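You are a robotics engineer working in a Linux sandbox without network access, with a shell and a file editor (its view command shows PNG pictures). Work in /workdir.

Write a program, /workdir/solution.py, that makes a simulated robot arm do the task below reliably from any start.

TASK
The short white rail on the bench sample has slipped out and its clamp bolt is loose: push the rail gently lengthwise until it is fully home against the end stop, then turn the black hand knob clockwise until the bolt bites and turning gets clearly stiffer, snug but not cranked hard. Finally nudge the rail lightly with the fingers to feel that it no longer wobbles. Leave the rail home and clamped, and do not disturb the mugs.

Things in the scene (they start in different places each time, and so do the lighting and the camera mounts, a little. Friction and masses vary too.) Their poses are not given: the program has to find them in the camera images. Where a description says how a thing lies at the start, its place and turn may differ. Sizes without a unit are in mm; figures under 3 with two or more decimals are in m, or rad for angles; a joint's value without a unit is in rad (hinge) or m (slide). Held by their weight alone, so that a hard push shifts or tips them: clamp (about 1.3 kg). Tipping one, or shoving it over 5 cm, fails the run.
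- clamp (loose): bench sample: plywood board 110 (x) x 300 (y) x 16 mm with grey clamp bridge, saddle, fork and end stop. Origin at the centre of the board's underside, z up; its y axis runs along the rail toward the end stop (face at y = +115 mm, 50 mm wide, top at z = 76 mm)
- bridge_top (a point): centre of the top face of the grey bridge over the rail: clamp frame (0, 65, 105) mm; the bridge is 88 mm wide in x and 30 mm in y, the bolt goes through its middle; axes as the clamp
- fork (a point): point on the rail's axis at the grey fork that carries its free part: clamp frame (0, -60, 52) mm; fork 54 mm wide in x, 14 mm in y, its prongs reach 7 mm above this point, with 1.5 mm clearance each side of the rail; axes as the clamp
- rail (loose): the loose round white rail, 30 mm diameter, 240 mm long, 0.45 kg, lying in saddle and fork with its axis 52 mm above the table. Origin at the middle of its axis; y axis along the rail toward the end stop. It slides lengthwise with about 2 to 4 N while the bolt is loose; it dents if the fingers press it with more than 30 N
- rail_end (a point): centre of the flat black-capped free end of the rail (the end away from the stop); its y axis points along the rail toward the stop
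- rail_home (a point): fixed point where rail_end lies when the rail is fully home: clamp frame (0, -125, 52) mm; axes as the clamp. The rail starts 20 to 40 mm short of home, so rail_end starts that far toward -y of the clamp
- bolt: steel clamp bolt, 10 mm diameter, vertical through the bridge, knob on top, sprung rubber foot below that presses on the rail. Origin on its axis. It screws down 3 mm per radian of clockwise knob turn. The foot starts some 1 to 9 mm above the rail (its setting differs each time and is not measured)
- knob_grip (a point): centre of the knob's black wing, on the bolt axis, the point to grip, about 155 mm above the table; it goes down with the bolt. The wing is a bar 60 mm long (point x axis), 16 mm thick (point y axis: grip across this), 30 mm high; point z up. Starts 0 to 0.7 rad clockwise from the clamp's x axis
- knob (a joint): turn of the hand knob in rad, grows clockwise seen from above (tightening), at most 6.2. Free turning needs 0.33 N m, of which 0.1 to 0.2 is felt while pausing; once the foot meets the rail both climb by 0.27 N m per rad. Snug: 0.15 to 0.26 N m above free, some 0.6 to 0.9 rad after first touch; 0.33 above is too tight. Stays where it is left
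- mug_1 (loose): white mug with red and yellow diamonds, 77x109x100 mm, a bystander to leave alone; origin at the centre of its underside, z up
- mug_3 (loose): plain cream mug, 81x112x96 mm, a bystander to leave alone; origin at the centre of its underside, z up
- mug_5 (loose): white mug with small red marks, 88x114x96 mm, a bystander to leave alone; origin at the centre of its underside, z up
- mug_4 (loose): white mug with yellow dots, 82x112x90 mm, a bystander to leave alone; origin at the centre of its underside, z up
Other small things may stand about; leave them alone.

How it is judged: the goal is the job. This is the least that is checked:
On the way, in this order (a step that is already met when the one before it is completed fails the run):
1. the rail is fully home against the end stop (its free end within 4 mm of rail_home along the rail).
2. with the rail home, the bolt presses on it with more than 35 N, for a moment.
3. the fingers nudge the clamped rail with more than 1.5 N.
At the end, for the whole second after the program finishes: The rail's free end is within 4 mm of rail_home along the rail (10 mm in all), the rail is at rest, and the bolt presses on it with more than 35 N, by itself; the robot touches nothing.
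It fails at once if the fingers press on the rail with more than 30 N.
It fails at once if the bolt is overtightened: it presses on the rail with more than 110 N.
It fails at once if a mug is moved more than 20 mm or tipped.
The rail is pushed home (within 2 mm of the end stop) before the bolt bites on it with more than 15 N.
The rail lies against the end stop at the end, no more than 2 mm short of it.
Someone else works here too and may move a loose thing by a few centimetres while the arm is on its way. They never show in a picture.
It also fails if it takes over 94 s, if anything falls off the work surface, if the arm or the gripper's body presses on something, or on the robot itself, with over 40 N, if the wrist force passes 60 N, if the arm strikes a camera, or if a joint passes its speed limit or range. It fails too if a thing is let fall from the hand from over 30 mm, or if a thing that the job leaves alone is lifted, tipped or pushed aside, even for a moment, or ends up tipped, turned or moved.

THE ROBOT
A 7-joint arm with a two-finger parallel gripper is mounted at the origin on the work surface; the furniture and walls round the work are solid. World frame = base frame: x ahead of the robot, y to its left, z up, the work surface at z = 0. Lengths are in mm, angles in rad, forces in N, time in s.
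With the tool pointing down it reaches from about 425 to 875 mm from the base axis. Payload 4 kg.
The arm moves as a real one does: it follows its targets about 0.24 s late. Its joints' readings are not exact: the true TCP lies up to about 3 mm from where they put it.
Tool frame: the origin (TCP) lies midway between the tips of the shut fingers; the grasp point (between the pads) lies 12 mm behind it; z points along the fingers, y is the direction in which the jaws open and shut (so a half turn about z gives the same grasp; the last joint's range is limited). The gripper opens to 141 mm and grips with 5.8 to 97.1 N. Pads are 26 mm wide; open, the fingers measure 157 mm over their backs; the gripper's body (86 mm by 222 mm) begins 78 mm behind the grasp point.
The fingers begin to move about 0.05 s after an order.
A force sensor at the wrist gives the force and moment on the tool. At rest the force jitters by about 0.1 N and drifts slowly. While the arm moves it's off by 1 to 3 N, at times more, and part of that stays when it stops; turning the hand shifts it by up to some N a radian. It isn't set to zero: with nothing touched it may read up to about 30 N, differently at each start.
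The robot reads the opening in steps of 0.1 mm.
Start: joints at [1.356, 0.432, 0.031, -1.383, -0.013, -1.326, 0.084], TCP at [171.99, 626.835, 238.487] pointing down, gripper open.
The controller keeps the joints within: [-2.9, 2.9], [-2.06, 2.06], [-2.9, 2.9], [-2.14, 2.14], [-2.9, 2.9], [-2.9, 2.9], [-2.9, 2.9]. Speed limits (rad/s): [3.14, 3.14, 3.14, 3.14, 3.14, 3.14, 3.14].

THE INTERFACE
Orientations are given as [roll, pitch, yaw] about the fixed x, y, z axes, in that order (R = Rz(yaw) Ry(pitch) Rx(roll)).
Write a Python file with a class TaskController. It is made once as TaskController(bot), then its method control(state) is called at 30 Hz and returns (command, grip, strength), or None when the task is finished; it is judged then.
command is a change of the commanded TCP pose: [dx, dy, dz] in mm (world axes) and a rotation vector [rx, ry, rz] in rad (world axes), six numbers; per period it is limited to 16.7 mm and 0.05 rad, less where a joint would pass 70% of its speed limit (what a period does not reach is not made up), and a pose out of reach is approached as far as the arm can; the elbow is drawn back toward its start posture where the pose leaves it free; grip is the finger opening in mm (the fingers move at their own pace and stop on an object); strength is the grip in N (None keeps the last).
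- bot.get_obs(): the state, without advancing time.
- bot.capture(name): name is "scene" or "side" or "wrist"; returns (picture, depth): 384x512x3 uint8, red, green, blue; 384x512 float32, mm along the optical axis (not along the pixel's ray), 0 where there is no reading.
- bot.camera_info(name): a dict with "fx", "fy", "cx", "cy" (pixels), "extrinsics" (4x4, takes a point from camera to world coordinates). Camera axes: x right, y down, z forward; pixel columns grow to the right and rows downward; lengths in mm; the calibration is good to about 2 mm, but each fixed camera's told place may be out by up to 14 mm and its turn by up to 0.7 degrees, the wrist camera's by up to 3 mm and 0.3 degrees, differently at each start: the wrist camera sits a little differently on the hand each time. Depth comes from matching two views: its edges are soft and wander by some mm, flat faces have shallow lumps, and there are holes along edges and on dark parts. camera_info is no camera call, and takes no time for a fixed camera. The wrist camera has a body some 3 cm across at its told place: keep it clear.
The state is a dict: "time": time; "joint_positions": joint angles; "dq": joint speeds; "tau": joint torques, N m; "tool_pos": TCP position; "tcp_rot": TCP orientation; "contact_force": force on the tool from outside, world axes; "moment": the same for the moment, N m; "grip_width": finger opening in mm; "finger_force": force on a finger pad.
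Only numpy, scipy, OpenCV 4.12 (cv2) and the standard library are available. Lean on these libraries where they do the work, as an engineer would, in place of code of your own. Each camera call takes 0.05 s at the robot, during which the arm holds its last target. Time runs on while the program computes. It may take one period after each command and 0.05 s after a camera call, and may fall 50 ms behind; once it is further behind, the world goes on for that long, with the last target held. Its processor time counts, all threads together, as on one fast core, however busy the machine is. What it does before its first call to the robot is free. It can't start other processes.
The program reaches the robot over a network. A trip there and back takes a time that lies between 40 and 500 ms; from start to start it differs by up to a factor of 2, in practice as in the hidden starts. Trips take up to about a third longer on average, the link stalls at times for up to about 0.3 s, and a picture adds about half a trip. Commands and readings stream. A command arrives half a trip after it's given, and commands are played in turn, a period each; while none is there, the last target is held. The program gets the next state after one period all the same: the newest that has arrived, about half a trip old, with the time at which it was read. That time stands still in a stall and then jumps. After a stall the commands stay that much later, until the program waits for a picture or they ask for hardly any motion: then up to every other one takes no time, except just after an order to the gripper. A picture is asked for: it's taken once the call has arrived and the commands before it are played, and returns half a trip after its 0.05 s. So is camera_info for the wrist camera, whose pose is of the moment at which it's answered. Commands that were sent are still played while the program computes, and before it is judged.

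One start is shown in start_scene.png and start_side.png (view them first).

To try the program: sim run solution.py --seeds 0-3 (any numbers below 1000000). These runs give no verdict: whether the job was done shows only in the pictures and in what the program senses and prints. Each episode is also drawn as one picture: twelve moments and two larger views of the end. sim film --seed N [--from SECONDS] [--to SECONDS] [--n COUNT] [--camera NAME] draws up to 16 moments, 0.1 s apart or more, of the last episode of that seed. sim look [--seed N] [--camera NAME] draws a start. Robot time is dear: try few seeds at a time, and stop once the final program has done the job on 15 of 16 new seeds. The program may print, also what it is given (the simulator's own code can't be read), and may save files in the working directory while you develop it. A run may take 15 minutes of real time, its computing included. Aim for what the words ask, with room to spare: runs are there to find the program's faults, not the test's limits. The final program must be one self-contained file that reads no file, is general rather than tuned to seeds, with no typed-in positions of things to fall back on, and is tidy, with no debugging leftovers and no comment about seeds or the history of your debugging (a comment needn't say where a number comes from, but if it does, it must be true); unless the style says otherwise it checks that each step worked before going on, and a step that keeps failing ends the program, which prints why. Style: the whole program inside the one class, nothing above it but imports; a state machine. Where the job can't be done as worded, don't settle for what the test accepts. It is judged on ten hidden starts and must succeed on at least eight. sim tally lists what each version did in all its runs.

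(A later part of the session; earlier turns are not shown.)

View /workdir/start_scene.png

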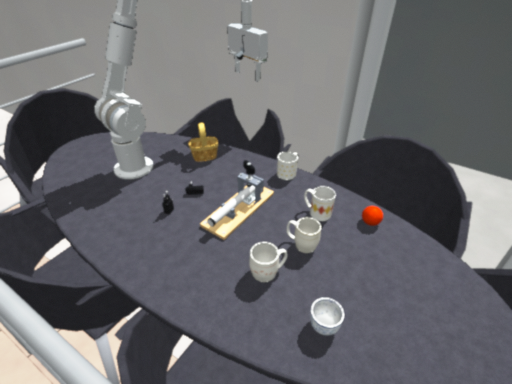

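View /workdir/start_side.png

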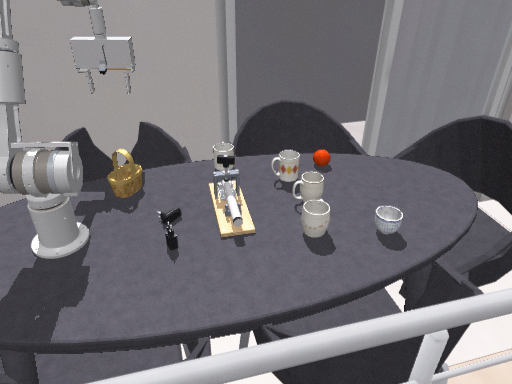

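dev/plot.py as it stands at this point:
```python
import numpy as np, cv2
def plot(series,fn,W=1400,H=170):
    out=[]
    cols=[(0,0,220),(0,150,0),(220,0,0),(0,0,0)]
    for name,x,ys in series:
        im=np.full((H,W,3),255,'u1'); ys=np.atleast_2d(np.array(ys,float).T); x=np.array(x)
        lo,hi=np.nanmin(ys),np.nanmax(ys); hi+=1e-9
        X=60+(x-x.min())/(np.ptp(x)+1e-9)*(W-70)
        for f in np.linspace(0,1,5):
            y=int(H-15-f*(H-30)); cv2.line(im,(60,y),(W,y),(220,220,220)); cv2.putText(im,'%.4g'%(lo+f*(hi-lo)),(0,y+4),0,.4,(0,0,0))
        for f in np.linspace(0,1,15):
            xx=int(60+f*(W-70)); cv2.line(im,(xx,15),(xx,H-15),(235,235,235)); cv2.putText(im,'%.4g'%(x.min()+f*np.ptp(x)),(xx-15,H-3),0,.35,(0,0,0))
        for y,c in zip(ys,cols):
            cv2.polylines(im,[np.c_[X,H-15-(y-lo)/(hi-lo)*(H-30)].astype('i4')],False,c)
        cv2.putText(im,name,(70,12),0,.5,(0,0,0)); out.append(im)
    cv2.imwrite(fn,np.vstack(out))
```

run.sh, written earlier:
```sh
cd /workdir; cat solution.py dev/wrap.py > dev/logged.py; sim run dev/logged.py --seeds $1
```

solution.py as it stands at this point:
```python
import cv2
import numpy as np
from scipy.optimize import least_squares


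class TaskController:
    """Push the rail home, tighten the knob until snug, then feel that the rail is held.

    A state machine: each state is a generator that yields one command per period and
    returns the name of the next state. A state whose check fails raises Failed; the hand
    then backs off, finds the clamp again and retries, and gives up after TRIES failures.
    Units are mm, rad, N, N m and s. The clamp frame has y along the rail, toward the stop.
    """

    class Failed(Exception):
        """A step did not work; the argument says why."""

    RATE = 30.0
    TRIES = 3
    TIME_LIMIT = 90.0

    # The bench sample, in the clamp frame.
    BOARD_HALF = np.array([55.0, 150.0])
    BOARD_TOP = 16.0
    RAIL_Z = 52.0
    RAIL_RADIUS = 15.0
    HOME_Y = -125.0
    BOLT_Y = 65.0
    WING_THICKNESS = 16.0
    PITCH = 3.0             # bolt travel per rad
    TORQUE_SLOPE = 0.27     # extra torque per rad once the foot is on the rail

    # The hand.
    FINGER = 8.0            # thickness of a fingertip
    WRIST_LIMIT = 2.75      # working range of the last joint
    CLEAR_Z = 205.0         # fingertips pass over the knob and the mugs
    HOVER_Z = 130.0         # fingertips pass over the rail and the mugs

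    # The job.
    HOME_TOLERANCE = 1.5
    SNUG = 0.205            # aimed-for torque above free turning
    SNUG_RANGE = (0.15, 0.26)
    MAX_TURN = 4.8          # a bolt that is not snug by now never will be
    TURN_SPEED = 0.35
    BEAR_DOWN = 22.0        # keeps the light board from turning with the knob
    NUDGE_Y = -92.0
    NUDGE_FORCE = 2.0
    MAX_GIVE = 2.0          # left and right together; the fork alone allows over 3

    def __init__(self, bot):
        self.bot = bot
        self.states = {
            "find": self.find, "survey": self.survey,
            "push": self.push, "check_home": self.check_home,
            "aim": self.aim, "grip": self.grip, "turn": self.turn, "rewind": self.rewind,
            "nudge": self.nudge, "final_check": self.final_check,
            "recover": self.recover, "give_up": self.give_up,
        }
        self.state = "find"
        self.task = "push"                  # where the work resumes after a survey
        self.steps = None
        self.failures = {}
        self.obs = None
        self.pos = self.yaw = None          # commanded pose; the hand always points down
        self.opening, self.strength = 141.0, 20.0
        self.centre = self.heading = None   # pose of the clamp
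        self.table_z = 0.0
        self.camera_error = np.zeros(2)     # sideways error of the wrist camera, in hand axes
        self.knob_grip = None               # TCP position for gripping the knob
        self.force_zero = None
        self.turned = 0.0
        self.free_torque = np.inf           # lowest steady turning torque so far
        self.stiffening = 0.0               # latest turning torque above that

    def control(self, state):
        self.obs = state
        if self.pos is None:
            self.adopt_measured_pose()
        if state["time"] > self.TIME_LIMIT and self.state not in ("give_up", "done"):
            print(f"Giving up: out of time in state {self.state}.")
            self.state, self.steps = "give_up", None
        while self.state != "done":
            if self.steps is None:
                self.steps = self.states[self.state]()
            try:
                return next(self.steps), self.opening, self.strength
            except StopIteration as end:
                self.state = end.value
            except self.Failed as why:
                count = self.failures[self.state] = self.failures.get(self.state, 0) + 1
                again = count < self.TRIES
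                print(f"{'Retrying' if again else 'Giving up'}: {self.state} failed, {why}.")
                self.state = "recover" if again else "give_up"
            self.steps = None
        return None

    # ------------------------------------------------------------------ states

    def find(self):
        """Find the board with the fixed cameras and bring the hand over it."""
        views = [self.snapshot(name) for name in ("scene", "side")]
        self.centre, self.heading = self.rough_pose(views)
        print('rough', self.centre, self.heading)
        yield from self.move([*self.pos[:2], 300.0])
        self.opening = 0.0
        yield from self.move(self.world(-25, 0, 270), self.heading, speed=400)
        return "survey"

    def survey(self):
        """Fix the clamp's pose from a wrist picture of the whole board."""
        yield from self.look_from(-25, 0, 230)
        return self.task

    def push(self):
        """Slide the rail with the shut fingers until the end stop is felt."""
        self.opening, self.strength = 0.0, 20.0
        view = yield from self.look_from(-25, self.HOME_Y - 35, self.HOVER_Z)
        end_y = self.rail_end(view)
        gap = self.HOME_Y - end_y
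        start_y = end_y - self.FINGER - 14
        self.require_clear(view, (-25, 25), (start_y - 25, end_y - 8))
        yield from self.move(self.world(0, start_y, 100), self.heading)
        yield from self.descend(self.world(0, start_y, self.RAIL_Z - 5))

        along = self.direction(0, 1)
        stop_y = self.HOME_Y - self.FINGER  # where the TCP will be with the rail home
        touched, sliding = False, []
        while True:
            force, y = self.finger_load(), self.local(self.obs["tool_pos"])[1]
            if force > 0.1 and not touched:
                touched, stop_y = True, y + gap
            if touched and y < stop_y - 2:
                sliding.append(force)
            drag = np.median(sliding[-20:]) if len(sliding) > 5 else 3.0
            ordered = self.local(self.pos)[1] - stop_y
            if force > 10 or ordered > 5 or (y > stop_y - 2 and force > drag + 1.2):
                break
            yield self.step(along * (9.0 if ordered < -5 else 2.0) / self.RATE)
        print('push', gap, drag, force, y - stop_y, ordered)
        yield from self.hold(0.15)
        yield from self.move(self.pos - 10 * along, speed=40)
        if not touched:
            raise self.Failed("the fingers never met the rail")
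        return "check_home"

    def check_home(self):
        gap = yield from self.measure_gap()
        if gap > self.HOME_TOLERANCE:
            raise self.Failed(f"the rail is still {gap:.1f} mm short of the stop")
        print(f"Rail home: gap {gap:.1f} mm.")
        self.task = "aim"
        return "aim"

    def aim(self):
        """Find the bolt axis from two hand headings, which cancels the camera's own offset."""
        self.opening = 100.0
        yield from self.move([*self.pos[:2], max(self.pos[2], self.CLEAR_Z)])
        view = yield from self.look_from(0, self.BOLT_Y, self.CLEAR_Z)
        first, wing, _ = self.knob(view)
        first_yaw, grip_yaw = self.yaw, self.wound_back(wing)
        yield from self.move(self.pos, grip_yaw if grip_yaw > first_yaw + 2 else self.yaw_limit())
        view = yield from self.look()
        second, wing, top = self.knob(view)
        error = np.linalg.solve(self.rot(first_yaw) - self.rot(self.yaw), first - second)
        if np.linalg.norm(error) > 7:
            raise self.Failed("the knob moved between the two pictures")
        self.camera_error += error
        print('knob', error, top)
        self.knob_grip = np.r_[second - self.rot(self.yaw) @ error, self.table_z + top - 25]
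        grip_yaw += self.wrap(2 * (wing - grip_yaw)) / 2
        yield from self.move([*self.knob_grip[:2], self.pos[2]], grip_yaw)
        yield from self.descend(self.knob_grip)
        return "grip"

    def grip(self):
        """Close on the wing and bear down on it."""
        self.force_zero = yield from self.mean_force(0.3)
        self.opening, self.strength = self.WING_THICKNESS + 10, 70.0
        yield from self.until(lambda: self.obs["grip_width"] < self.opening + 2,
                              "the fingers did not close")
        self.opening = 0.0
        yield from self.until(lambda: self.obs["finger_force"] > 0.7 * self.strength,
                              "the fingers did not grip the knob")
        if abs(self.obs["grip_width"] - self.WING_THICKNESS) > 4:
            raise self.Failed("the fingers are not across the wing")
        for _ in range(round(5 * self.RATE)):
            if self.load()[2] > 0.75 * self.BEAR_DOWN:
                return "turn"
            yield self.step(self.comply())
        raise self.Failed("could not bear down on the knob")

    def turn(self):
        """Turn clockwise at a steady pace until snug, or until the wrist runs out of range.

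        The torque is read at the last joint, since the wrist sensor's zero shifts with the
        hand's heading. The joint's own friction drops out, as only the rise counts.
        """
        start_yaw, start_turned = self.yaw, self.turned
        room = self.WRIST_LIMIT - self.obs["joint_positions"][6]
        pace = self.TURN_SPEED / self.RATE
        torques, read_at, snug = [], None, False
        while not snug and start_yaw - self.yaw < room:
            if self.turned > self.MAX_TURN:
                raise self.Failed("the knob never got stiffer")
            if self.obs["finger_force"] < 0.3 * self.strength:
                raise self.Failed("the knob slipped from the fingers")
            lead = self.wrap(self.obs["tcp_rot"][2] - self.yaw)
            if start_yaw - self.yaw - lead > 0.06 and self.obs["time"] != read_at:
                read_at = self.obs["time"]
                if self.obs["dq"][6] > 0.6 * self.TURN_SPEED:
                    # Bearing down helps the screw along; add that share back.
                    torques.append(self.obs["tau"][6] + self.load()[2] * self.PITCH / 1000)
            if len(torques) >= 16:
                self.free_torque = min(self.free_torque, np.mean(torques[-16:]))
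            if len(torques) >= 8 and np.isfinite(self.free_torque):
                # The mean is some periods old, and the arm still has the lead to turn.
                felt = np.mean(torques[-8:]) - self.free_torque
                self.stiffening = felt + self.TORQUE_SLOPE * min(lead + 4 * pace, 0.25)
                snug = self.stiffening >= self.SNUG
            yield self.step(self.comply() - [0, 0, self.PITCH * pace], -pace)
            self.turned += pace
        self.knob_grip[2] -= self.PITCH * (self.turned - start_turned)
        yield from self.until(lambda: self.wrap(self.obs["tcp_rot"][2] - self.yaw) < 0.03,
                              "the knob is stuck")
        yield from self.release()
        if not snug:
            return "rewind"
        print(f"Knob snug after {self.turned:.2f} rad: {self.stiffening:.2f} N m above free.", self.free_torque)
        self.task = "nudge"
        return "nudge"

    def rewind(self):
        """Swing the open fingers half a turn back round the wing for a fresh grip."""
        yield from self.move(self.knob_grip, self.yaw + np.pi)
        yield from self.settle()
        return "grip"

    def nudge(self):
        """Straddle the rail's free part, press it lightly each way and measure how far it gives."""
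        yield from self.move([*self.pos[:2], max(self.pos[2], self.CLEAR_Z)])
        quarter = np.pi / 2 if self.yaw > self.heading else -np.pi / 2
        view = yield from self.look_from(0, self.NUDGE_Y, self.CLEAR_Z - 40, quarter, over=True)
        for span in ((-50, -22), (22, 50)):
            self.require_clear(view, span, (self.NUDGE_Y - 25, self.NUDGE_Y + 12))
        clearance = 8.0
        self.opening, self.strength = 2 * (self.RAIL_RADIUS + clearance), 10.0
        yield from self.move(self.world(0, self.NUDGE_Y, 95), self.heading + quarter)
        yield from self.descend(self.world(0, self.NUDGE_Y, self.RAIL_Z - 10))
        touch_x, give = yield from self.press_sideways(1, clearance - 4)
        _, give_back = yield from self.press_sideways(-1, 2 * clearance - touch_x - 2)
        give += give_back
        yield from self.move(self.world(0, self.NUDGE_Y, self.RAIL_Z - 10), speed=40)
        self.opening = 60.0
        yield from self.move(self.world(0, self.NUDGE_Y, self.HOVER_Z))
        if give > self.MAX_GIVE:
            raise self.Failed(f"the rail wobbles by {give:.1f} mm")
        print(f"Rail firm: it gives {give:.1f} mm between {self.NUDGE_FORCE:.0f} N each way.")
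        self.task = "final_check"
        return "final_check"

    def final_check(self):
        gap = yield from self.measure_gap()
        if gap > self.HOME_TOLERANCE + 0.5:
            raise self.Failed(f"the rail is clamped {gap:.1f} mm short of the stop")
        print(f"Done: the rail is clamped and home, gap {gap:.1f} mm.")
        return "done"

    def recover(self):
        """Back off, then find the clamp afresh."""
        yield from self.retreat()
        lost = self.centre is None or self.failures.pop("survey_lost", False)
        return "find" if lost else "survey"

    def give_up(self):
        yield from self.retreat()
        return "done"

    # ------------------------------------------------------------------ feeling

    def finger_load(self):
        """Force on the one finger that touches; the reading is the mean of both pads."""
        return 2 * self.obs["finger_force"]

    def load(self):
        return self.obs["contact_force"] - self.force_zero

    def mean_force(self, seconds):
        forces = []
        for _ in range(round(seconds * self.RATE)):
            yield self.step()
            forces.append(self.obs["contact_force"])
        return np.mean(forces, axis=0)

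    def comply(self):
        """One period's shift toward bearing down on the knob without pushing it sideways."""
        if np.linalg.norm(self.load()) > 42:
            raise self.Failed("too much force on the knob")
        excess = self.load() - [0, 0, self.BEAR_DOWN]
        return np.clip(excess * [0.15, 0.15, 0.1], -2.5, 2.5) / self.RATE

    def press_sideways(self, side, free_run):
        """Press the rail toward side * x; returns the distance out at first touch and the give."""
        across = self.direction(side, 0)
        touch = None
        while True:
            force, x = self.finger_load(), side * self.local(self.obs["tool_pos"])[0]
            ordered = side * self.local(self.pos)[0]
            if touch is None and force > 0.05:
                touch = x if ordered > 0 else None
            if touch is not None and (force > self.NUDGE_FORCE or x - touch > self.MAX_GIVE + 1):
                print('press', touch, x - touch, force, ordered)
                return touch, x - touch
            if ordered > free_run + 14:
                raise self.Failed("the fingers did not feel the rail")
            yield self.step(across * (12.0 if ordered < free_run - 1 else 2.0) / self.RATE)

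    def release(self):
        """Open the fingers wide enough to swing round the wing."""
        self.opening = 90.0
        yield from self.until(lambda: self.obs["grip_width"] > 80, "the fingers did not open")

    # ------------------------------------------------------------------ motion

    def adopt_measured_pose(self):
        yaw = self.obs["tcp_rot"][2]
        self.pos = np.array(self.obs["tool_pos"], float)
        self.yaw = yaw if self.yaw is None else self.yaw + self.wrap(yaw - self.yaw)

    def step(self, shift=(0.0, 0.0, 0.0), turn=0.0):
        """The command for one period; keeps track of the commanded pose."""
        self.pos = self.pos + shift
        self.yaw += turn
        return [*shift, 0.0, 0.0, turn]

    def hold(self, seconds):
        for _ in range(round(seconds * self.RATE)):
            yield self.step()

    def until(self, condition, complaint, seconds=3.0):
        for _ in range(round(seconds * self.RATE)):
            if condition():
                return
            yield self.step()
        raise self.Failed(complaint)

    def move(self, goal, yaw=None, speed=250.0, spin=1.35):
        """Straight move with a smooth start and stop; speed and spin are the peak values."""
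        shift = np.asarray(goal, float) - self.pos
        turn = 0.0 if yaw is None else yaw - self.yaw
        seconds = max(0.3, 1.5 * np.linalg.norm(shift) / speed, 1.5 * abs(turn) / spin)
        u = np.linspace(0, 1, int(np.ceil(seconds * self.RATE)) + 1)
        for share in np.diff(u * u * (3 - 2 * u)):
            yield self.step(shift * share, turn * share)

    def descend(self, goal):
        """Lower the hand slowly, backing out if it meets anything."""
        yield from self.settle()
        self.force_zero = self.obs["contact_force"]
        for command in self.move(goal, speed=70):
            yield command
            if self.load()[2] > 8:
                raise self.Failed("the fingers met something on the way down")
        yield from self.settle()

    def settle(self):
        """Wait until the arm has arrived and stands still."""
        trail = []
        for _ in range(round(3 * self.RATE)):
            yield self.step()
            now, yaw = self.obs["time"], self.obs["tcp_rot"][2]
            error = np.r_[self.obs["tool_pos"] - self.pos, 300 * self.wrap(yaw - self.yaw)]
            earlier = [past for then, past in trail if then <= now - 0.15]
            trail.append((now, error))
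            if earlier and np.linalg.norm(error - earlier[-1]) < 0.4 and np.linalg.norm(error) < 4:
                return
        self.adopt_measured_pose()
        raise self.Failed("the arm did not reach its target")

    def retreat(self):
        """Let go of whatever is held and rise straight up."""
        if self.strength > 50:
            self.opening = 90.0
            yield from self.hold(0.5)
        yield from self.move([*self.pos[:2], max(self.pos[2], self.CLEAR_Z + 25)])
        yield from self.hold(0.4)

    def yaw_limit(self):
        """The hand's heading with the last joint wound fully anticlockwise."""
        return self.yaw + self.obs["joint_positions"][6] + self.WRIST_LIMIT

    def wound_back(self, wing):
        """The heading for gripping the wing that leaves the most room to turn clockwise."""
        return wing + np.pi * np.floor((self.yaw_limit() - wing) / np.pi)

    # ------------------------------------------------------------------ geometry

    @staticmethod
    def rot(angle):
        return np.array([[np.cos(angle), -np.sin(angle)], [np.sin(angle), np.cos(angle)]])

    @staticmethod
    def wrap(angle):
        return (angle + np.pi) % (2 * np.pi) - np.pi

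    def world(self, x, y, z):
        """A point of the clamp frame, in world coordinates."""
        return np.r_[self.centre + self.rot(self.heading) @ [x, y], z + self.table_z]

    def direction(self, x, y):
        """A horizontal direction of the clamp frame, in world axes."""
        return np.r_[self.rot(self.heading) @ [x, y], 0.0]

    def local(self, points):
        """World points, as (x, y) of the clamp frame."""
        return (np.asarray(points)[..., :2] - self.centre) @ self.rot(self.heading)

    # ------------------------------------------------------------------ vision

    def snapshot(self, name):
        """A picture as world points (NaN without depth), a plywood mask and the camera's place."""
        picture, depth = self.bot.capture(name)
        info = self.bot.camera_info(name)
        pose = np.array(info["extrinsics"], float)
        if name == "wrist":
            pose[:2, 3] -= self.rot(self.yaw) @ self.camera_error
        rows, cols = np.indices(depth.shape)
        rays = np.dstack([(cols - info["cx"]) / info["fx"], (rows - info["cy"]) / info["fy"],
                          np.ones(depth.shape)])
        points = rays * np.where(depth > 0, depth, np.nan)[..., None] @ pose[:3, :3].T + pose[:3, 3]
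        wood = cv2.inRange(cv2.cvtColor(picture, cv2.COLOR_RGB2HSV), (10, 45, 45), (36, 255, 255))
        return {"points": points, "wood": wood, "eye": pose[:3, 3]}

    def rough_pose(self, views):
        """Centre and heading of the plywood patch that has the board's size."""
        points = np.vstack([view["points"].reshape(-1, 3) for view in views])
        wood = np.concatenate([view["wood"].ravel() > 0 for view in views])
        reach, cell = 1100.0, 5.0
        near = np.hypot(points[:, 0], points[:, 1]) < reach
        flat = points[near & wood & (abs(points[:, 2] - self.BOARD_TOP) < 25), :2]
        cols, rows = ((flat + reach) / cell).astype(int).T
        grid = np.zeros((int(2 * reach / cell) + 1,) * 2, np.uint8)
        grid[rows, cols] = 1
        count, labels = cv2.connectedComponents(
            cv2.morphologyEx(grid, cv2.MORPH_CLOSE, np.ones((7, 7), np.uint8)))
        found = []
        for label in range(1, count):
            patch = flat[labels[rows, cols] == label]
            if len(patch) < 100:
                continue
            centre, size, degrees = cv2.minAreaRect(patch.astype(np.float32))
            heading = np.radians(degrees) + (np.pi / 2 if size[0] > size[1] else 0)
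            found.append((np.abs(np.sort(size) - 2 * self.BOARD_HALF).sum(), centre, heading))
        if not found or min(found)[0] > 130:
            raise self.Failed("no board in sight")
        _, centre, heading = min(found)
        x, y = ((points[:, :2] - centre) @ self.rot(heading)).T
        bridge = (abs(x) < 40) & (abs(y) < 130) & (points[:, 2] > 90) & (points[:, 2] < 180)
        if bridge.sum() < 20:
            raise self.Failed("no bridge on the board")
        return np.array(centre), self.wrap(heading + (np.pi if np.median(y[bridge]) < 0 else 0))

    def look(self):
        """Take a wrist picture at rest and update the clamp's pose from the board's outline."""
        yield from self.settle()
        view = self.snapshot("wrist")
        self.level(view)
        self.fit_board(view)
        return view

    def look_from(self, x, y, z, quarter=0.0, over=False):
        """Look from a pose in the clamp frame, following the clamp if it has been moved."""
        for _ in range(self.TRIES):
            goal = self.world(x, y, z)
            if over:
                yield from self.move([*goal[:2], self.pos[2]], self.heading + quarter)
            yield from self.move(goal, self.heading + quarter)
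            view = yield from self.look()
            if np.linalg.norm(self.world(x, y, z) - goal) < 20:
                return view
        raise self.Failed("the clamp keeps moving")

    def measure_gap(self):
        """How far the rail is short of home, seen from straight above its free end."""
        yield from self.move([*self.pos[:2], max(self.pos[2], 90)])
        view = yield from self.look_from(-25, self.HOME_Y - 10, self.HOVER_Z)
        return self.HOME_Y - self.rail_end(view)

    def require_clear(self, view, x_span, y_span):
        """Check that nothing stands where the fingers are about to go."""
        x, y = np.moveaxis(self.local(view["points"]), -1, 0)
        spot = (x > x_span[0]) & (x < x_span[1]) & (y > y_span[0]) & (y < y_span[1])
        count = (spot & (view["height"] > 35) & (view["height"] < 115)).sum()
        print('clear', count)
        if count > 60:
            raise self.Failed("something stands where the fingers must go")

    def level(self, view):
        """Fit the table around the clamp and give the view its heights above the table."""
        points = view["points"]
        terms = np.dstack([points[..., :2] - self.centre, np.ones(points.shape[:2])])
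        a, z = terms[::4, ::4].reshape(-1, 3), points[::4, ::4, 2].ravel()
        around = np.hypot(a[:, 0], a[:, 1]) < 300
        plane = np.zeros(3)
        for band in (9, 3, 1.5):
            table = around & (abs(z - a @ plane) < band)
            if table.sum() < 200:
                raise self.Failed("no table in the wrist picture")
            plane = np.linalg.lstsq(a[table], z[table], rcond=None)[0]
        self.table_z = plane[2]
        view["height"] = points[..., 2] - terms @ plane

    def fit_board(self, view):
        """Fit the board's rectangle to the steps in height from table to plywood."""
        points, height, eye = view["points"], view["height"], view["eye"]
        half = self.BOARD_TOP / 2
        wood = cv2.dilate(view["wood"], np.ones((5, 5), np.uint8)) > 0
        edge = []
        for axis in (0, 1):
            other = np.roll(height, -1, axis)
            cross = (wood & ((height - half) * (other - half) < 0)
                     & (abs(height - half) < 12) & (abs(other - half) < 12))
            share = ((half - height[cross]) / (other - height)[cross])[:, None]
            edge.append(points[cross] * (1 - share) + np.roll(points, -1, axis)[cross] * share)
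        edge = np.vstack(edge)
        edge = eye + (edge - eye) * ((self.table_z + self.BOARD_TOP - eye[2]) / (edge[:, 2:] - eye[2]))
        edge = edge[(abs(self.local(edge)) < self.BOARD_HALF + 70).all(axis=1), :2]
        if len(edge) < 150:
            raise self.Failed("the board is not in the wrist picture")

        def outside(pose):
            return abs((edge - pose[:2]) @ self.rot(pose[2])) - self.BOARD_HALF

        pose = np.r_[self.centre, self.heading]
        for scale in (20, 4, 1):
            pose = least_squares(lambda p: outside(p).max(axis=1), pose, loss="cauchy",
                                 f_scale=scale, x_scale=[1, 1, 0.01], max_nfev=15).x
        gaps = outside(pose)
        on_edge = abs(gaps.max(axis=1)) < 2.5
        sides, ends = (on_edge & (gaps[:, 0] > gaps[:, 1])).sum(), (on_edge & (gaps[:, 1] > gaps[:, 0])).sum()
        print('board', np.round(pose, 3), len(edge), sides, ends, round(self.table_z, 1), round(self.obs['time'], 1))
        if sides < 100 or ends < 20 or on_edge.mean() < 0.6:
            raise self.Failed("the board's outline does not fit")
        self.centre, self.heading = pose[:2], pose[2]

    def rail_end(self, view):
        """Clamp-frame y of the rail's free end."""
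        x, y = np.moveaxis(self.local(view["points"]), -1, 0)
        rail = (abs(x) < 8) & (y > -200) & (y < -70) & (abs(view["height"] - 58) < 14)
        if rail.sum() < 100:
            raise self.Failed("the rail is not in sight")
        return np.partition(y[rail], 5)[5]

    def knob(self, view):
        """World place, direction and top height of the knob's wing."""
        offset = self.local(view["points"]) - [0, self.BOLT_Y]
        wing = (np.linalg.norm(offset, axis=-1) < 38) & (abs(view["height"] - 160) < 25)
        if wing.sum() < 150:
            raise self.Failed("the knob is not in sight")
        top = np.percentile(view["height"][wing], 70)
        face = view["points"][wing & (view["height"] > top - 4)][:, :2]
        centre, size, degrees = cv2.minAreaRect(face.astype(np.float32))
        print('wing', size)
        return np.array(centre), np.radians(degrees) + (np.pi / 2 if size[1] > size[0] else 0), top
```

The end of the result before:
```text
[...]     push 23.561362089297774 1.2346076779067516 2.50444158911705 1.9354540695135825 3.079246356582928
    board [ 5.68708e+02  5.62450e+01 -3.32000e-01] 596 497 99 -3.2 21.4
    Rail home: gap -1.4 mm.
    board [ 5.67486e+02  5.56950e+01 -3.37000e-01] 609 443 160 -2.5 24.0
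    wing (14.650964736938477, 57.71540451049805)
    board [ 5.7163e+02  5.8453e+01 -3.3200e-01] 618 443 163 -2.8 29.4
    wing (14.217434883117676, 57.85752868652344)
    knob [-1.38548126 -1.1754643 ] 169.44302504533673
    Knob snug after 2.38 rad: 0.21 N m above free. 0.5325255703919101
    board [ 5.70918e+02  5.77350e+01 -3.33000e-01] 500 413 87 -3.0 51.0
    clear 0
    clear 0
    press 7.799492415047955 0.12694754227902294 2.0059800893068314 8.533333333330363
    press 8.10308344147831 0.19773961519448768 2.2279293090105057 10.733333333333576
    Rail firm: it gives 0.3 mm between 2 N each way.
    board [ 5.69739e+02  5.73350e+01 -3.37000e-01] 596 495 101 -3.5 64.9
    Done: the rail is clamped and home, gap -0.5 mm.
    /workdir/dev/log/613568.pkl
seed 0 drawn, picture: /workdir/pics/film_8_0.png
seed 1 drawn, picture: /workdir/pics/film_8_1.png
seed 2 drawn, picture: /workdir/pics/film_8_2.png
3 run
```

```bash
cd /workdir/dev; cat > v4.py <<'E'
import pickle,sys,numpy as np
from plot import plot
S=[]
for f in sys.argv[1:]:
  L,V=pickle.load(open('log/%s.pkl'%f,'rb'))
  L=[l for l in L if l['state'] in('grip','turn','rewind')]
  g=lambda k:np.array([l[k] for l in L]); t=g('time')
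  F=g('contact_force'); F=F-F[:9].mean(0); tau=g('tau')[:,6]
  sm=lambda x:np.convolve(x,np.ones(7)/7,'same')
  S+=[('F '+f,t,F),('tau7,+comp',t,np.clip(np.c_[sm(tau),sm(tau+F[:,2]*.003)],0.4,1)),('q7',t,g('joint_positions')[:,6]),('pos',t,g('tool_pos')-g('tool_pos')[0])]
plot(S,'m2.png',H=min(200,1700//len(S)))
E
python3 v4.py 759946 219726 613568
```

View /workdir/dev/m2.png

View /workdir/pics/film_8_2.png

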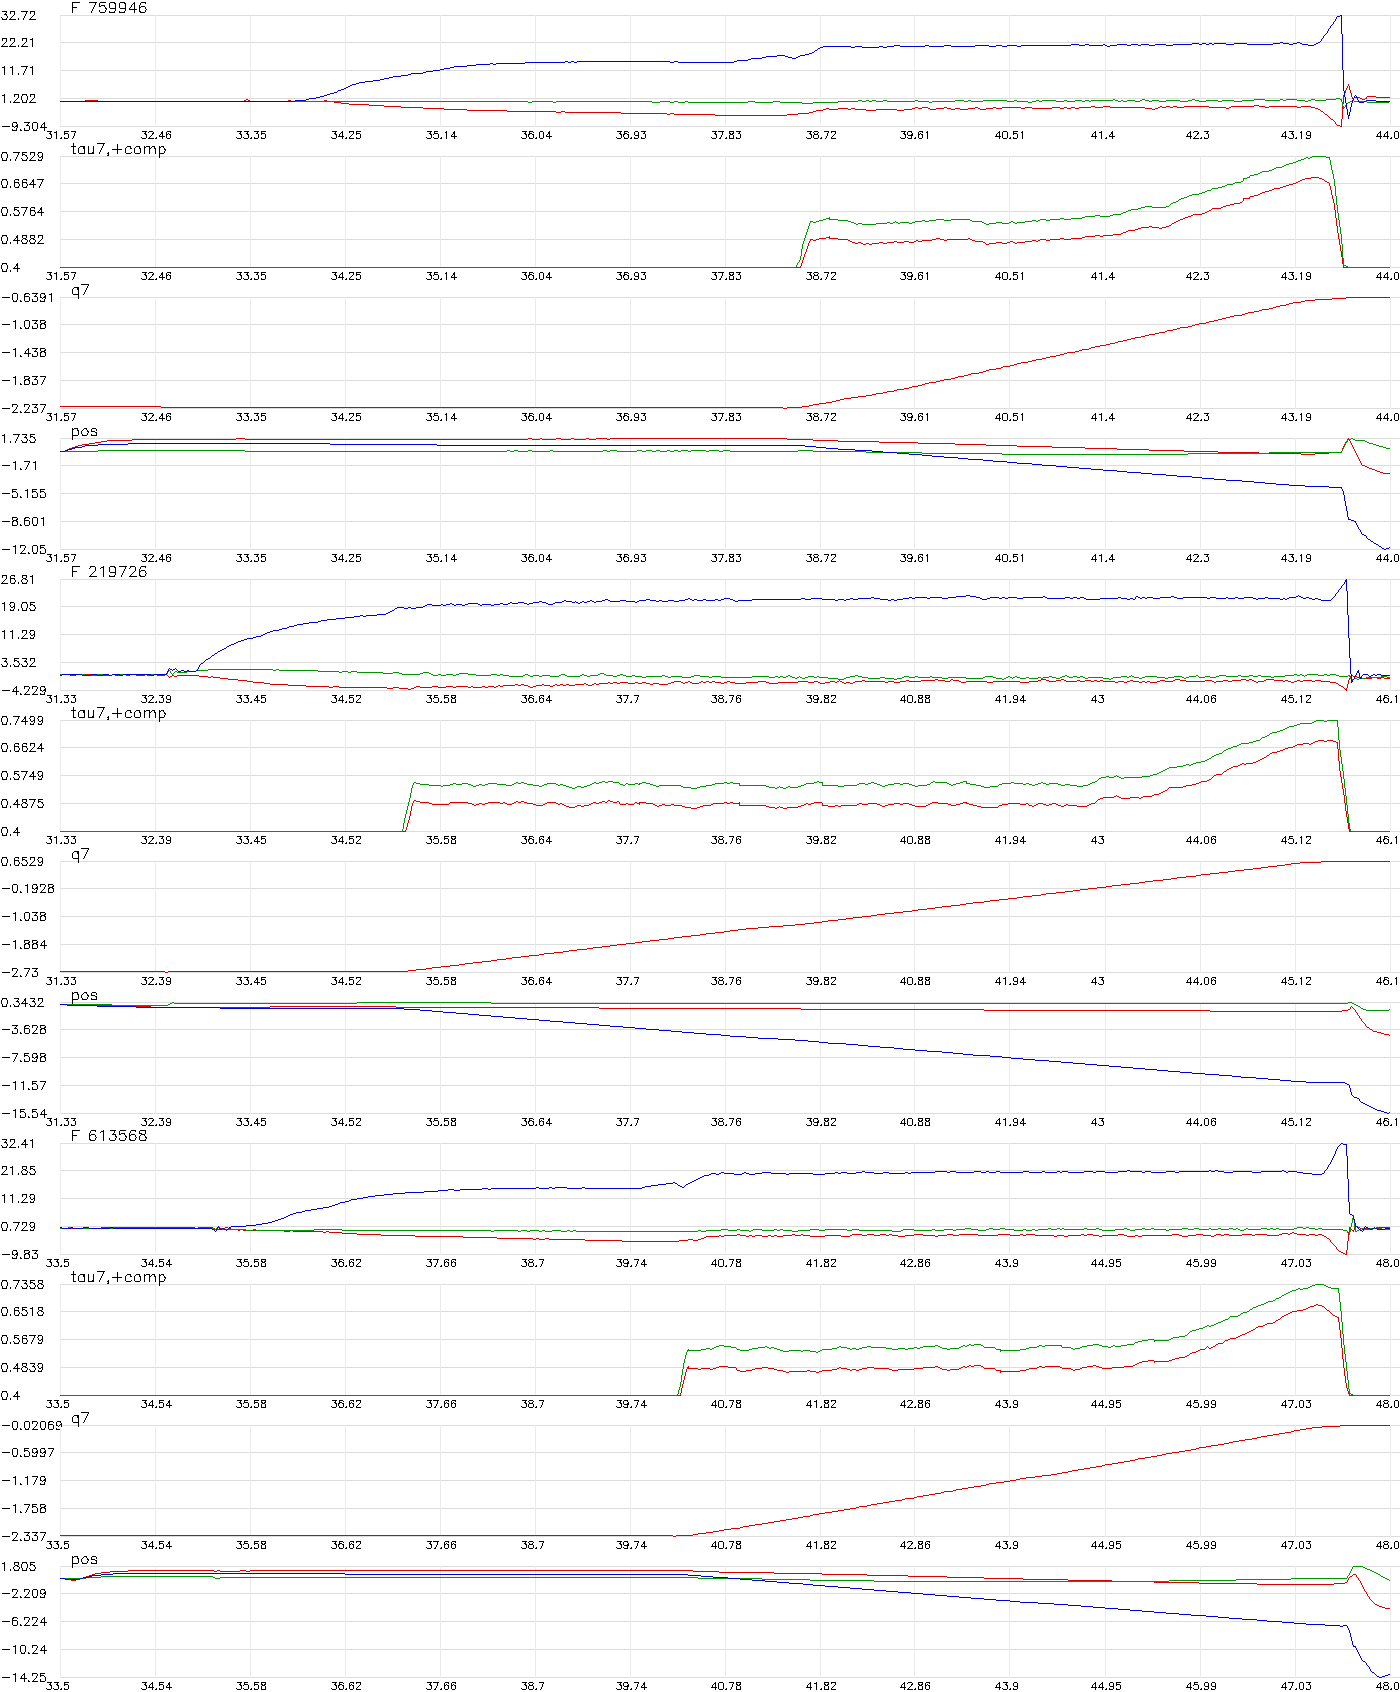

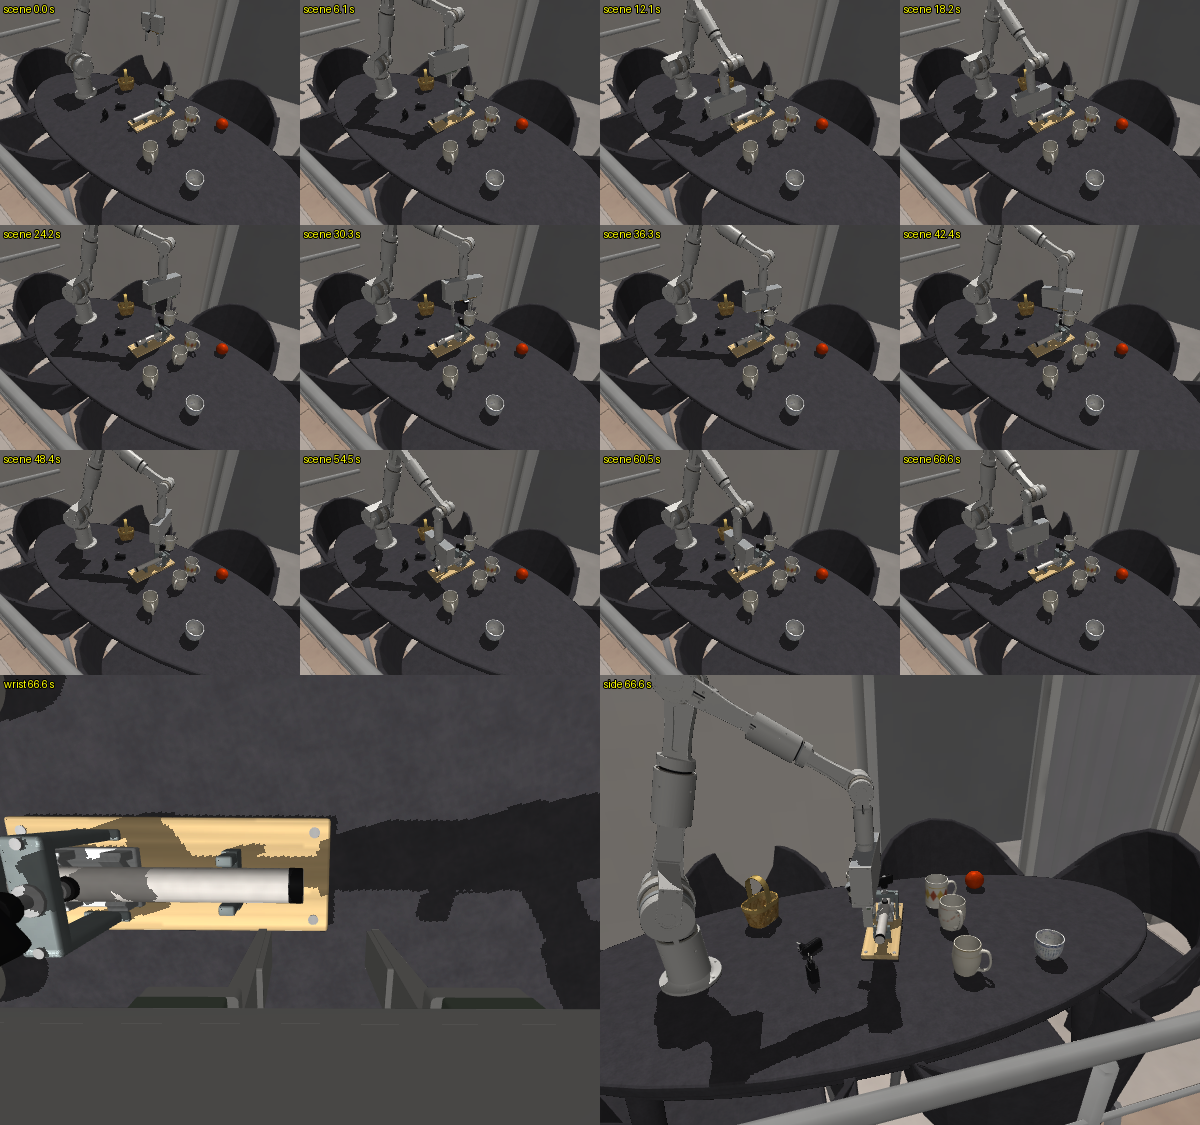

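```bash
cd /workdir; cat > /tmp/edit2.py <<'E'
s=open('/workdir/solution.py').read()
def rep(a,b):
    global s
    assert s.count(a)==1,a
    s=s.replace(a,b)
def between(a,b,new):
    global s
    i=s.index(a); j=s.index(b,i); s=s[:i]+new+s[j:]
between('    def fit_board','        edge = eye +','''    @staticmethod
    def contour(view, level, band, mask):
        """World points where the height crosses a level between two neighbouring pixels."""
        points, above = view["points"], view["height"] - level
        found = []
        for axis in (0, 1):
            beside = np.roll(above, -1, axis)
            cross = mask & (above * beside < 0) & (abs(above) < band) & (abs(beside) < band)
            share = (above[cross] / (above - beside)[cross])[:, None]
            found.append(points[cross] * (1 - share) + np.roll(points, -1, axis)[cross] * share)
        return np.vstack(found)

    def fit_board(self, view):
        """Fit the board's rectangle to the step in height from table to plywood."""
        eye = view["eye"]
        wood = cv2.dilate(view["wood"], np.ones((5, 5), np.uint8)) > 0
        edge = self.contour(view, self.BOARD_TOP / 2, 12, wood)
''')
between('    def rail_end','    def knob','''    def rail_end(self, view):
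        """Clamp-frame y of the rail's free end."""
        x, y = np.moveaxis(self.local(view["points"]), -1, 0)
        strip = (abs(x) < 9) & (y > -200) & (y < -70)
        rail = strip & (abs(view["height"] - 60) < 12)
        if rail.sum() < 60:
            raise self.Failed("the rail is not in sight")
        rough = np.partition(y[rail], 5)[5]
        face = self.contour(view, self.RAIL_Z - 10, 46, strip & (abs(y - rough) < 8))
        print('end', round(rough,1), len(face))
        return np.median(self.local(face)[:, 1]) if len(face) >= 5 else rough

''')
rep('''                self.state = "recover" if again else "give_up"''','''                if self.state == "survey":
                    self.centre = None
                self.state = "recover" if again else "give_up"''')
rep('''        lost = self.centre is None or self.failures.pop("survey_lost", False)
        return "find" if lost else "survey"''','''        return "find" if self.centre is None else "survey"''')
rep('''    SNUG_RANGE = (0.15, 0.26)
''','''    LEAST_SNUG = 0.165
''')
rep('''        self.stiffening = 0.0               # latest turning torque above that
''','')
rep("(9.0 if ordered < -5 else 2.0)","(10.0 if ordered < -4 else 2.0)")
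between('        second, wing, top = self.knob(view)','    def rewind','''        second, _, _ = self.knob(view)
        error = np.linalg.solve(self.rot(first_yaw) - self.rot(self.yaw), first - second)
        if np.linalg.norm(error) > 7:
            raise self.Failed("the knob moved between two pictures")
        self.camera_error += error
        axis = first - self.rot(first_yaw) @ error
        yield from self.move([*axis, self.pos[2]], grip_yaw)
        view = yield from self.look()
        latest, wing, top = self.knob(view)
        print('knob', error, top, latest - axis)
        if np.linalg.norm(latest - axis) > 5:
            raise self.Failed("the knob moved between two pictures")
        self.knob_grip = np.r_[axis, self.table_z + top - 25]
        yield from self.descend(self.knob_grip, grip_yaw + self.wrap(2 * (wing - grip_yaw)) / 2)
        return "grip"

    def grip(self):
        """Close on the wing and bear down on it."""
        self.force_zero = yield from self.mean_force(0.3)
        self.opening, self.strength = self.WING_THICKNESS + 10, self.KNOB_GRIP
        yield from self.until(lambda: self.obs["grip_width"] < self.opening + 2,
                              "the fingers did not close")
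        self.opening = 0.0
        yield from self.until(lambda: self.obs["finger_force"] > 0.7 * self.strength,
                              "the fingers did not grip the knob")
        if abs(self.obs["grip_width"] - self.WING_THICKNESS) > 4:
            raise self.Failed("the fingers are not across the wing")
        for _ in range(round(6 * self.RATE)):
            if self.load()[2] > 0.5 * self.BEAR_DOWN:
                return "turn"
            yield self.step(self.comply())
        raise self.Failed("could not bear down on the knob")

    def turn(self):
        """Turn clockwise at a steady pace until snug, or until the wrist runs out of range."""
        end_yaw = self.yaw - (self.WRIST_LIMIT - self.obs["joint_positions"][6])
        start_yaw, pace = self.yaw, self.TURN_SPEED / self.RATE
        torques = {}    # by time of reading, since a stalled link repeats a state
        while self.yaw > end_yaw:
            if self.turned > self.MAX_TURN:
                raise self.Failed("the knob never got stiffer")
            if self.obs["finger_force"] < 0.3 * self.strength:
                raise self.Failed("the knob slipped from the fingers")
            under_way = start_yaw - self.yaw - self.turn_lag() > 0.05
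            if under_way and self.obs["dq"][6] > 0.6 * self.TURN_SPEED:
                torques[self.obs["time"]] = self.knob_torque()
            recent = list(torques.values())[-16:]
            if len(recent) == 16:
                self.free_torque = min(self.free_torque, np.mean(recent))
            if len(recent) >= 8:
                # The mean is some periods old, and the arm has yet to make up its lag.
                to_come = self.TORQUE_SLOPE * (4 * pace + self.turn_lag())
                if np.mean(recent[-8:]) - self.free_torque + to_come >= self.SNUG:
                    break
            yield self.step(self.comply() - [0, 0, self.PITCH * pace], -pace)
            self.turned += pace
            self.knob_grip[2] -= self.PITCH * pace

        last = []
        while self.turn_lag() > 0.025 or len(last) < 5:
            if len(last) > 3 * self.RATE:
                raise self.Failed("the knob is stuck")
            last.append(self.knob_torque())
            yield self.step(self.comply())
        rise = np.convolve(last, np.ones(5) / 5, "valid").max() - self.free_torque
        snug = rise >= self.LEAST_SNUG
        if not snug and self.yaw > end_yaw + 0.3:
            return "turn"
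        yield from self.release()
        if not snug:
            return "rewind"
        print(f"Knob snug after {self.turned:.2f} rad: {rise:.2f} N m above free turning.")
        self.task = "nudge"
        return "nudge"

''')
rep('''        first, wing, _ = self.knob(view)
''','''        print('oblique', self.HOME_Y - self.rail_end(view))
        if self.HOME_Y - self.rail_end(view) > 10:
            self.task = "push"
            raise self.Failed("the rail is no longer home")
        first, wing, _ = self.knob(view)
''')
rep('''    BEAR_DOWN =''','''    KNOB_GRIP = 70.0
    BEAR_DOWN =''')
rep('''    def comply(self):''','''    def knob_torque(self):
        """Torque that turns the knob, plus the last joint's own steady friction.

        It is read at the joint because the wrist sensor's zero shifts with the hand's heading.
        Bearing down helps the screw along, so that share is added back.
        """
        return self.obs["tau"][6] + self.load()[2] * self.PITCH / 1000

    def turn_lag(self):
        """Clockwise turn that has been ordered but is not yet seen."""
        return self.wrap(self.obs["tcp_rot"][2] - self.yaw)

    def comply(self):''')
rep('''        """Open the fingers wide enough to swing round the wing."""
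''','''        """Stop bearing down, then open the fingers wide enough to swing round the wing."""
        yield from self.move(self.knob_grip, speed=15)
''')
rep("[0.15, 0.15, 0.1], -2.5, 2.5","[0.15, 0.15, 0.14], -3, 3")
rep("def descend(self, goal):","def descend(self, goal, yaw=None):")
rep("self.move(goal, speed=70)","self.move(goal, yaw, speed=80)")
rep("if self.strength > 50:","if self.strength == self.KNOB_GRIP:")
open('/workdir/solution.py','w').write(s)
E
python3 /tmp/edit2.py; cat > dev/off.py <<'E'
import pickle,sys,numpy as np,io,contextlib
sys.path.insert(0,'/workdir')
from solution import TaskController as T
class B:
    def capture(s,n): return s.v[1],s.v[2]
    def camera_info(s,n): return s.v[3]
for f in sys.argv[1:]:
  L,V=pickle.load(open('/workdir/dev/log/%s.pkl'%f,'rb')); seen=set(); print(f)
  for l in L:
    if l['nv'] in seen or l['nv']<3: continue
    seen.add(l['nv']); b=B(); b.v=V[l['nv']-1]; t=T(b); t.obs=l; t.yaw=l['cyaw']; t.centre=l['centre']; t.heading=l['heading']
    o=io.StringIO()
    try:
      with contextlib.redirect_stdout(o):
        v=t.snapshot('wrist'); t.level(v); t.fit_board(v); e=t.rail_end(v)
      print('  ',l['state'],round(l['tool_pos'][2]),round(e,1),o.getvalue().splitlines()[-1])
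    except T.Failed as e: print('  ',l['state'],e)
E
python3 dev/off.py 66240 852390 759946 219726 613568
```

```text
66240
   push 230 -154.1 end -145.0 13
   push 131 -146.8 end -146.8 17
   aim 131 -125.5 end -125.3 19
   aim 206 -136.9 end -127.5 10
   aim 206 -127.2 end -127.2 3
   nudge 131 -135.3 end -129.5 19
   done 130 -135.6 end -128.9 19
852390
   push 230 -163.7 end -155.1 6
   push 129 -155.3 end -155.6 19
   aim 129 -125.2 end -125.1 20
   aim 204 -138.5 end -129.6 9
   aim 204 -128.2 end -128.2 3
   give_up the board's outline does not fit
759946
   push 229 -153.8 end -145.5 10
   push 130 -146.5 end -146.2 14
   aim 131 -125.9 end -125.1 12
   aim 206 -137.0 end -127.2 18
   aim 208 -127.0 end -127.0 4
   nudge 166 -134.5 end -128.6 13
   done 130 -126.3 end -125.6 9
219726
   push 229 -165.4 end -158.3 10
   push 129 -156.0 end -155.2 13
   aim 129 -125.9 end -125.3 14
   aim 203 -136.7 end -127.9 25
   aim 204 -139.6 end -130.2 5
   nudge 163 -124.7 end -125.1 21
   done 130 -126.2 end -125.4 22
613568
   survey 229 -161.3 end -153.2 13
   push 228 -158.8 end -150.8 9
   push 126 -149.3 end -148.6 20
   aim 127 -123.6 end -123.6 4
   aim 202 -138.3 end -128.0 5
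   aim 202 -126.3 end -126.3 0
   nudge 163 -134.9 end -125.5 15
   done 127 -124.7 end -123.5 19
```

```bash
cd /workdir; cat > /tmp/edit3.py <<'E'
exec(open('/tmp/edit2.py').read().split("between('    def fit_board'")[0])
between('        strip = (abs(x) < 9)','    def knob(','''        rail = (abs(x) < 9) & (y > -200) & (y < -70) & (abs(view["height"] - 58) < 14)
        if rail.sum() < 60:
            raise self.Failed("the rail is not in sight")
        return np.partition(y[rail], 5)[5]

''')
rep('''            if force > 10 or ordered > 5 or (y > stop_y - 2 and force > drag + 1.2):
''','''            self.stop_felt = y > stop_y - 2 and force > drag + 1.2
            if self.stop_felt or force > 10 or ordered > 5:
''')
rep('''        if gap > self.HOME_TOLERANCE:
''','''        if gap > (self.HOME_TOLERANCE if self.stop_felt else self.HOME_TOLERANCE / 2):
''')
rep("HOME_TOLERANCE = 1.5","HOME_TOLERANCE = 2.0")
rep("self.HOME_TOLERANCE + 0.5","self.HOME_TOLERANCE")
rep('''        self.turned = 0.0
''','''        self.stop_felt = False
        self.turned = 0.0
''')
rep('''print(f"Rail home: gap {gap:.1f} mm.")''','''print(f"Rail home: stop {'felt' if self.stop_felt else 'not felt'}, gap {gap:.1f} mm.")''')
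open('/workdir/solution.py','w').write(s)
E
python3 /tmp/edit3.py; cat solution.py dev/wrap.py > dev/loose.py; cat >> dev/loose.py <<'E'
    TRIES=2
    def aim(s):
        s.task='nudge'
        yield s.step()
        return 'nudge'
E
sim run dev/loose.py --seeds 3 | grep -v -e board -e clear; sh dev/run.sh 3-6
```

```text
seed 3: ran (57.56 s, 0.34 s of it while the program computed)
  peaks (forces smoothed over 0.04 s; joint_speed as a share of its limit): {'wrist_N': 3.08, 'joint_speed': 0.46}
  printed:
    rough [553.35290527  99.08702087] 0.08145606927954407
    push 31.31938230211975 1.1945881694555283 2.544233500957489 0.08188938667657908 1.3335054481516124
    Rail home: stop felt, gap -0.6 mm.
    press 7.088627096059329 1.9448396593414605 2.0246082544326782 9.333333333332913
    press 7.072557940000762 3.031112379795453 1.1490795761346817 11.933333333332902
    Retrying: nudge failed, the rail wobbles by 5.0 mm.
    press 6.477063454913647 3.0523515134301427 1.105181872844696 9.533333333331049
    press 6.003009391426998 3.0181623682532255 1.0895897448062897 10.799999999999862
    Giving up: nudge failed, the rail wobbles by 6.1 mm.
    /workdir/dev/log/345889.pkl
seed 3 drawn, picture: /workdir/pics/film_9_3.png
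1 run
seed 3: ran (66.13 s, 1.21 s of it while the program computed)
  peaks (forces smoothed over 0.04 s; joint_speed as a share of its limit): {'wrist_N': 32.78, 'joint_speed': 0.42}
  printed:
    rough [552.58721924 100.06977844] 0.059777101607269234
    board [5.53238e+02 6.93580e+01 6.00000e-02] 609 428 159 -1.4 4.4
    board [5.53374e+02 6.89990e+01 6.30000e-02] 580 413 150 -1.9 5.8
    board [5.54568e+02 7.05490e+01 6.40000e-02] 565 486 78 -0.8 8.2
    clear 6
    push 31.79923496417689 1.1939761228859425 2.5871973484754562 -0.48220027447305824 0.748892581040451
    board [5.53826e+02 7.04730e+01 6.50000e-02] 592 494 98 -1.3 20.7
    Rail home: stop felt, gap -0.1 mm.
    board [5.53068e+02 7.01620e+01 6.40000e-02] 615 424 155 -1.6 23.5
    oblique 5.060015742884332
    wing (15.34221076965332, 57.316654205322266)
    board [5.52351e+02 6.99220e+01 6.40000e-02] 618 438 156 -2.0 27.8
    wing (14.44637393951416, 57.02535629272461)
    board [5.53203e+02 6.92840e+01 6.30000e-02] 621 448 145 -1.3 28.7
    wing (13.859395980834961, 56.709320068359375)
    knob [ 1.01894277 -0.20708789] 168.7377675908862 [-0.53244406  0.02994692]
    Knob snug after 3.15 rad: 0.21 N m above free turning.
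    board [5.52944e+02 7.09070e+01 6.30000e-02] 432 329 103 -1.2 48.2
    clear 0
    clear 0
    press 8.462635926413457 0.12277403329203551 2.027522698044777 9.200000000003865
    press 7.419527579678751 0.18782043028229367 2.135414108633995 10.19999999999842
    Rail firm: it gives 0.3 mm between 2 N each way.
    board [5.52218e+02 7.06580e+01 5.90000e-02] 607 503 104 -1.2 64.1
    Done: the rail is clamped and home, gap 0.3 mm.
    /workdir/dev/log/621313.pkl
seed 4: ran (62.34 s, 1.3 s of it while the program computed)
  peaks (forces smoothed over 0.04 s; joint_speed as a share of its limit): {'wrist_N': 32.76, 'joint_speed': 0.48}
  printed:
    rough [587.7857666  -59.11724854] -0.36102584053830356
    board [ 5.94207e+02 -6.00360e+01 -3.36000e-01] 555 408 144 -4.9 4.9
    board [ 5.95498e+02 -5.94070e+01 -3.32000e-01] 563 488 75 -4.2 7.5
    clear 1
    push 31.9199763119029 1.370653174817562 2.6198072964325547 0.5479464701624011 1.5250356541420445
    board [ 5.95424e+02 -5.85390e+01 -3.33000e-01] 609 504 104 -4.7 20.0
    Rail home: stop felt, gap -0.4 mm.
    board [ 5.94699e+02 -5.97690e+01 -3.38000e-01] 609 439 163 -4.7 22.8
    oblique 3.7963552438329486
    wing (15.02259349822998, 57.60916519165039)
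    board [ 5.94218e+02 -5.76930e+01 -3.34000e-01] 625 468 154 -4.5 27.7
    wing (14.884119987487793, 56.71836853027344)
    board [ 5.94596e+02 -5.94660e+01 -3.36000e-01] 621 466 155 -4.6 28.6
    wing (14.6931734085083, 57.62632751464844)
    knob [ 1.68807407 -0.58010469] 168.22901196919656 [ 0.17796842 -0.47827305]
    Knob snug after 2.21 rad: 0.21 N m above free turning.
    board [ 5.95333e+02 -5.85230e+01 -3.42000e-01] 510 419 91 -4.5 46.3
    clear 0
    clear 0
    press 7.700873164122688 0.13659642333033428 2.017369419336319 8.39999999999809
    press 8.185170549578938 0.19092497190541557 2.248416915535927 10.733333333332743
    Rail firm: it gives 0.3 mm between 2 N each way.
    board [ 5.93743e+02 -5.70830e+01 -3.44000e-01] 617 494 111 -4.9 60.5
    Done: the rail is clamped and home, gap -0.3 mm.
    /workdir/dev/log/149351.pkl
seed 5: ran (76.88 s, 0.82 s of it while the program computed)
  peaks (forces smoothed over 0.04 s; joint_speed as a share of its limit): {'wrist_N': 30.39, 'joint_speed': 0.48}
  printed:
    rough [444.81292725  29.57449341] -0.19249128622010936
    board [ 4.46955e+02  2.69910e+01 -1.78000e-01] 587 435 147 -4.0 4.9
    board [ 4.48301e+02  2.81690e+01 -1.77000e-01] 495 417 78 -4.3 7.2
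    clear 8
    push 31.39611271311864 1.2329935189336538 2.473441092297435 0.8761325795987887 1.7959411556225575
    board [ 4.48243e+02  2.88190e+01 -1.80000e-01] 593 487 106 -4.2 19.4
    Rail home: stop felt, gap 0.1 mm.
    board [ 4.46985e+02  2.75250e+01 -1.79000e-01] 586 430 156 -3.8 23.0
    oblique 2.865574973251441
    wing (14.340472221374512, 57.80300521850586)
    board [ 4.42355e+02  3.22200e+01 -1.75000e-01] 604 424 179 -3.9 27.9
    wing (14.172183990478516, 56.86612319946289)
    board [ 4.45087e+02  3.01940e+01 -1.76000e-01] 602 438 163 -3.9 29.4
    wing (14.734886169433594, 58.574913024902344)
    knob [ 3.26441961 -1.14093608] 170.13535600992947 [ 0.35867545 -0.11408872]
    Knob snug after 1.84 rad: 0.20 N m above free turning.
    board [ 4.45836e+02  3.02060e+01 -1.76000e-01] 514 421 93 -4.2 44.3
    clear 0
    clear 0
    press 7.831297122330827 0.07996616801580902 2.055312618613243 8.600000000001529
    press -7.9658353882433115 3.0625717303449287 0.0 2.599999999998511
    Retrying: nudge failed, the rail wobbles by 3.1 mm.
    board [ 4.44048e+02  2.88770e+01 -1.76000e-01] 596 420 176 -4.1 56.6
    board [ 4.45358e+02  3.08630e+01 -1.78000e-01] 360 245 115 -4.1 60.5
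    clear 0
    clear 0
    press 8.67886568997169 0.09787057676189193 2.1884599328041077 9.466666666664528
    press 7.309201562822578 0.18195961410724948 2.09616556763649 10.466666666667162
    Rail firm: it gives 0.3 mm between 2 N each way.
    board [ 4.44347e+02  3.07150e+01 -1.85000e-01] 604 497 107 -4.2 75.2
    Done: the rail is clamped and home, gap -0.0 mm.
    /workdir/dev/log/101607.pkl
seed 6: ran (64.58 s, 1.26 s of it while the program computed)
  peaks (forces smoothed over 0.04 s; joint_speed as a share of its limit): {'wrist_N': 33.79, 'joint_speed': 0.43}
  printed:
    rough [506.72344971 -27.09693909] -0.10794297898698346
    board [ 5.0243e+02 -4.3178e+01 -1.0200e-01] 561 419 141 -0.3 4.9
    board [ 5.03641e+02 -4.20130e+01 -1.00000e-01] 580 499 81 0.4 7.5
    clear 0
    push 26.7259523471848 1.2831742689013481 2.7285924553871155 0.6933690825396184 1.8253693720374713
    board [ 5.03337e+02 -4.18430e+01 -1.04000e-01] 595 496 99 -0.1 19.4
    Rail home: stop felt, gap -0.3 mm.
    board [ 5.02507e+02 -4.27130e+01 -1.03000e-01] 592 440 151 -0.2 22.6
    oblique 9.820441965158778
    wing (14.946372985839844, 57.734352111816406)
    board [ 5.03616e+02 -4.04840e+01 -1.01000e-01] 604 443 160 -0.2 27.2
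    wing (14.422589302062988, 57.27349853515625)
    board [ 5.03325e+02 -4.21130e+01 -1.02000e-01] 612 442 169 -0.0 28.2
    wing (14.312605857849121, 57.33957290649414)
    knob [ 1.05881704 -1.32758491] 168.62240595157775 [-0.19734898  0.03307957]
    Knob snug after 3.19 rad: 0.21 N m above free turning.
    board [ 5.03414e+02 -4.01570e+01 -1.03000e-01] 435 327 108 0.1 47.4
    clear 0
    clear 0
    press 7.904453785896283 0.16518783838784223 2.0322858542203903 8.933333333332888
    press 7.727524047030544 0.21225866207941646 2.305837646126747 10.666666666666524
    Rail firm: it gives 0.4 mm between 2 N each way.
    board [ 5.02391e+02 -4.03010e+01 -1.10000e-01] 612 498 114 0.0 62.9
    Done: the rail is clamped and home, gap -0.2 mm.
    /workdir/dev/log/553576.pkl
seed 3 drawn, picture: /workdir/pics/film_13_3.png
seed 4 drawn, picture: /workdir/pics/film_13_4.png
seed 5 drawn, picture: /workdir/pics/film_13_5.png
seed 6 drawn, picture: /workdir/pics/film_13_6.png
4 run
```

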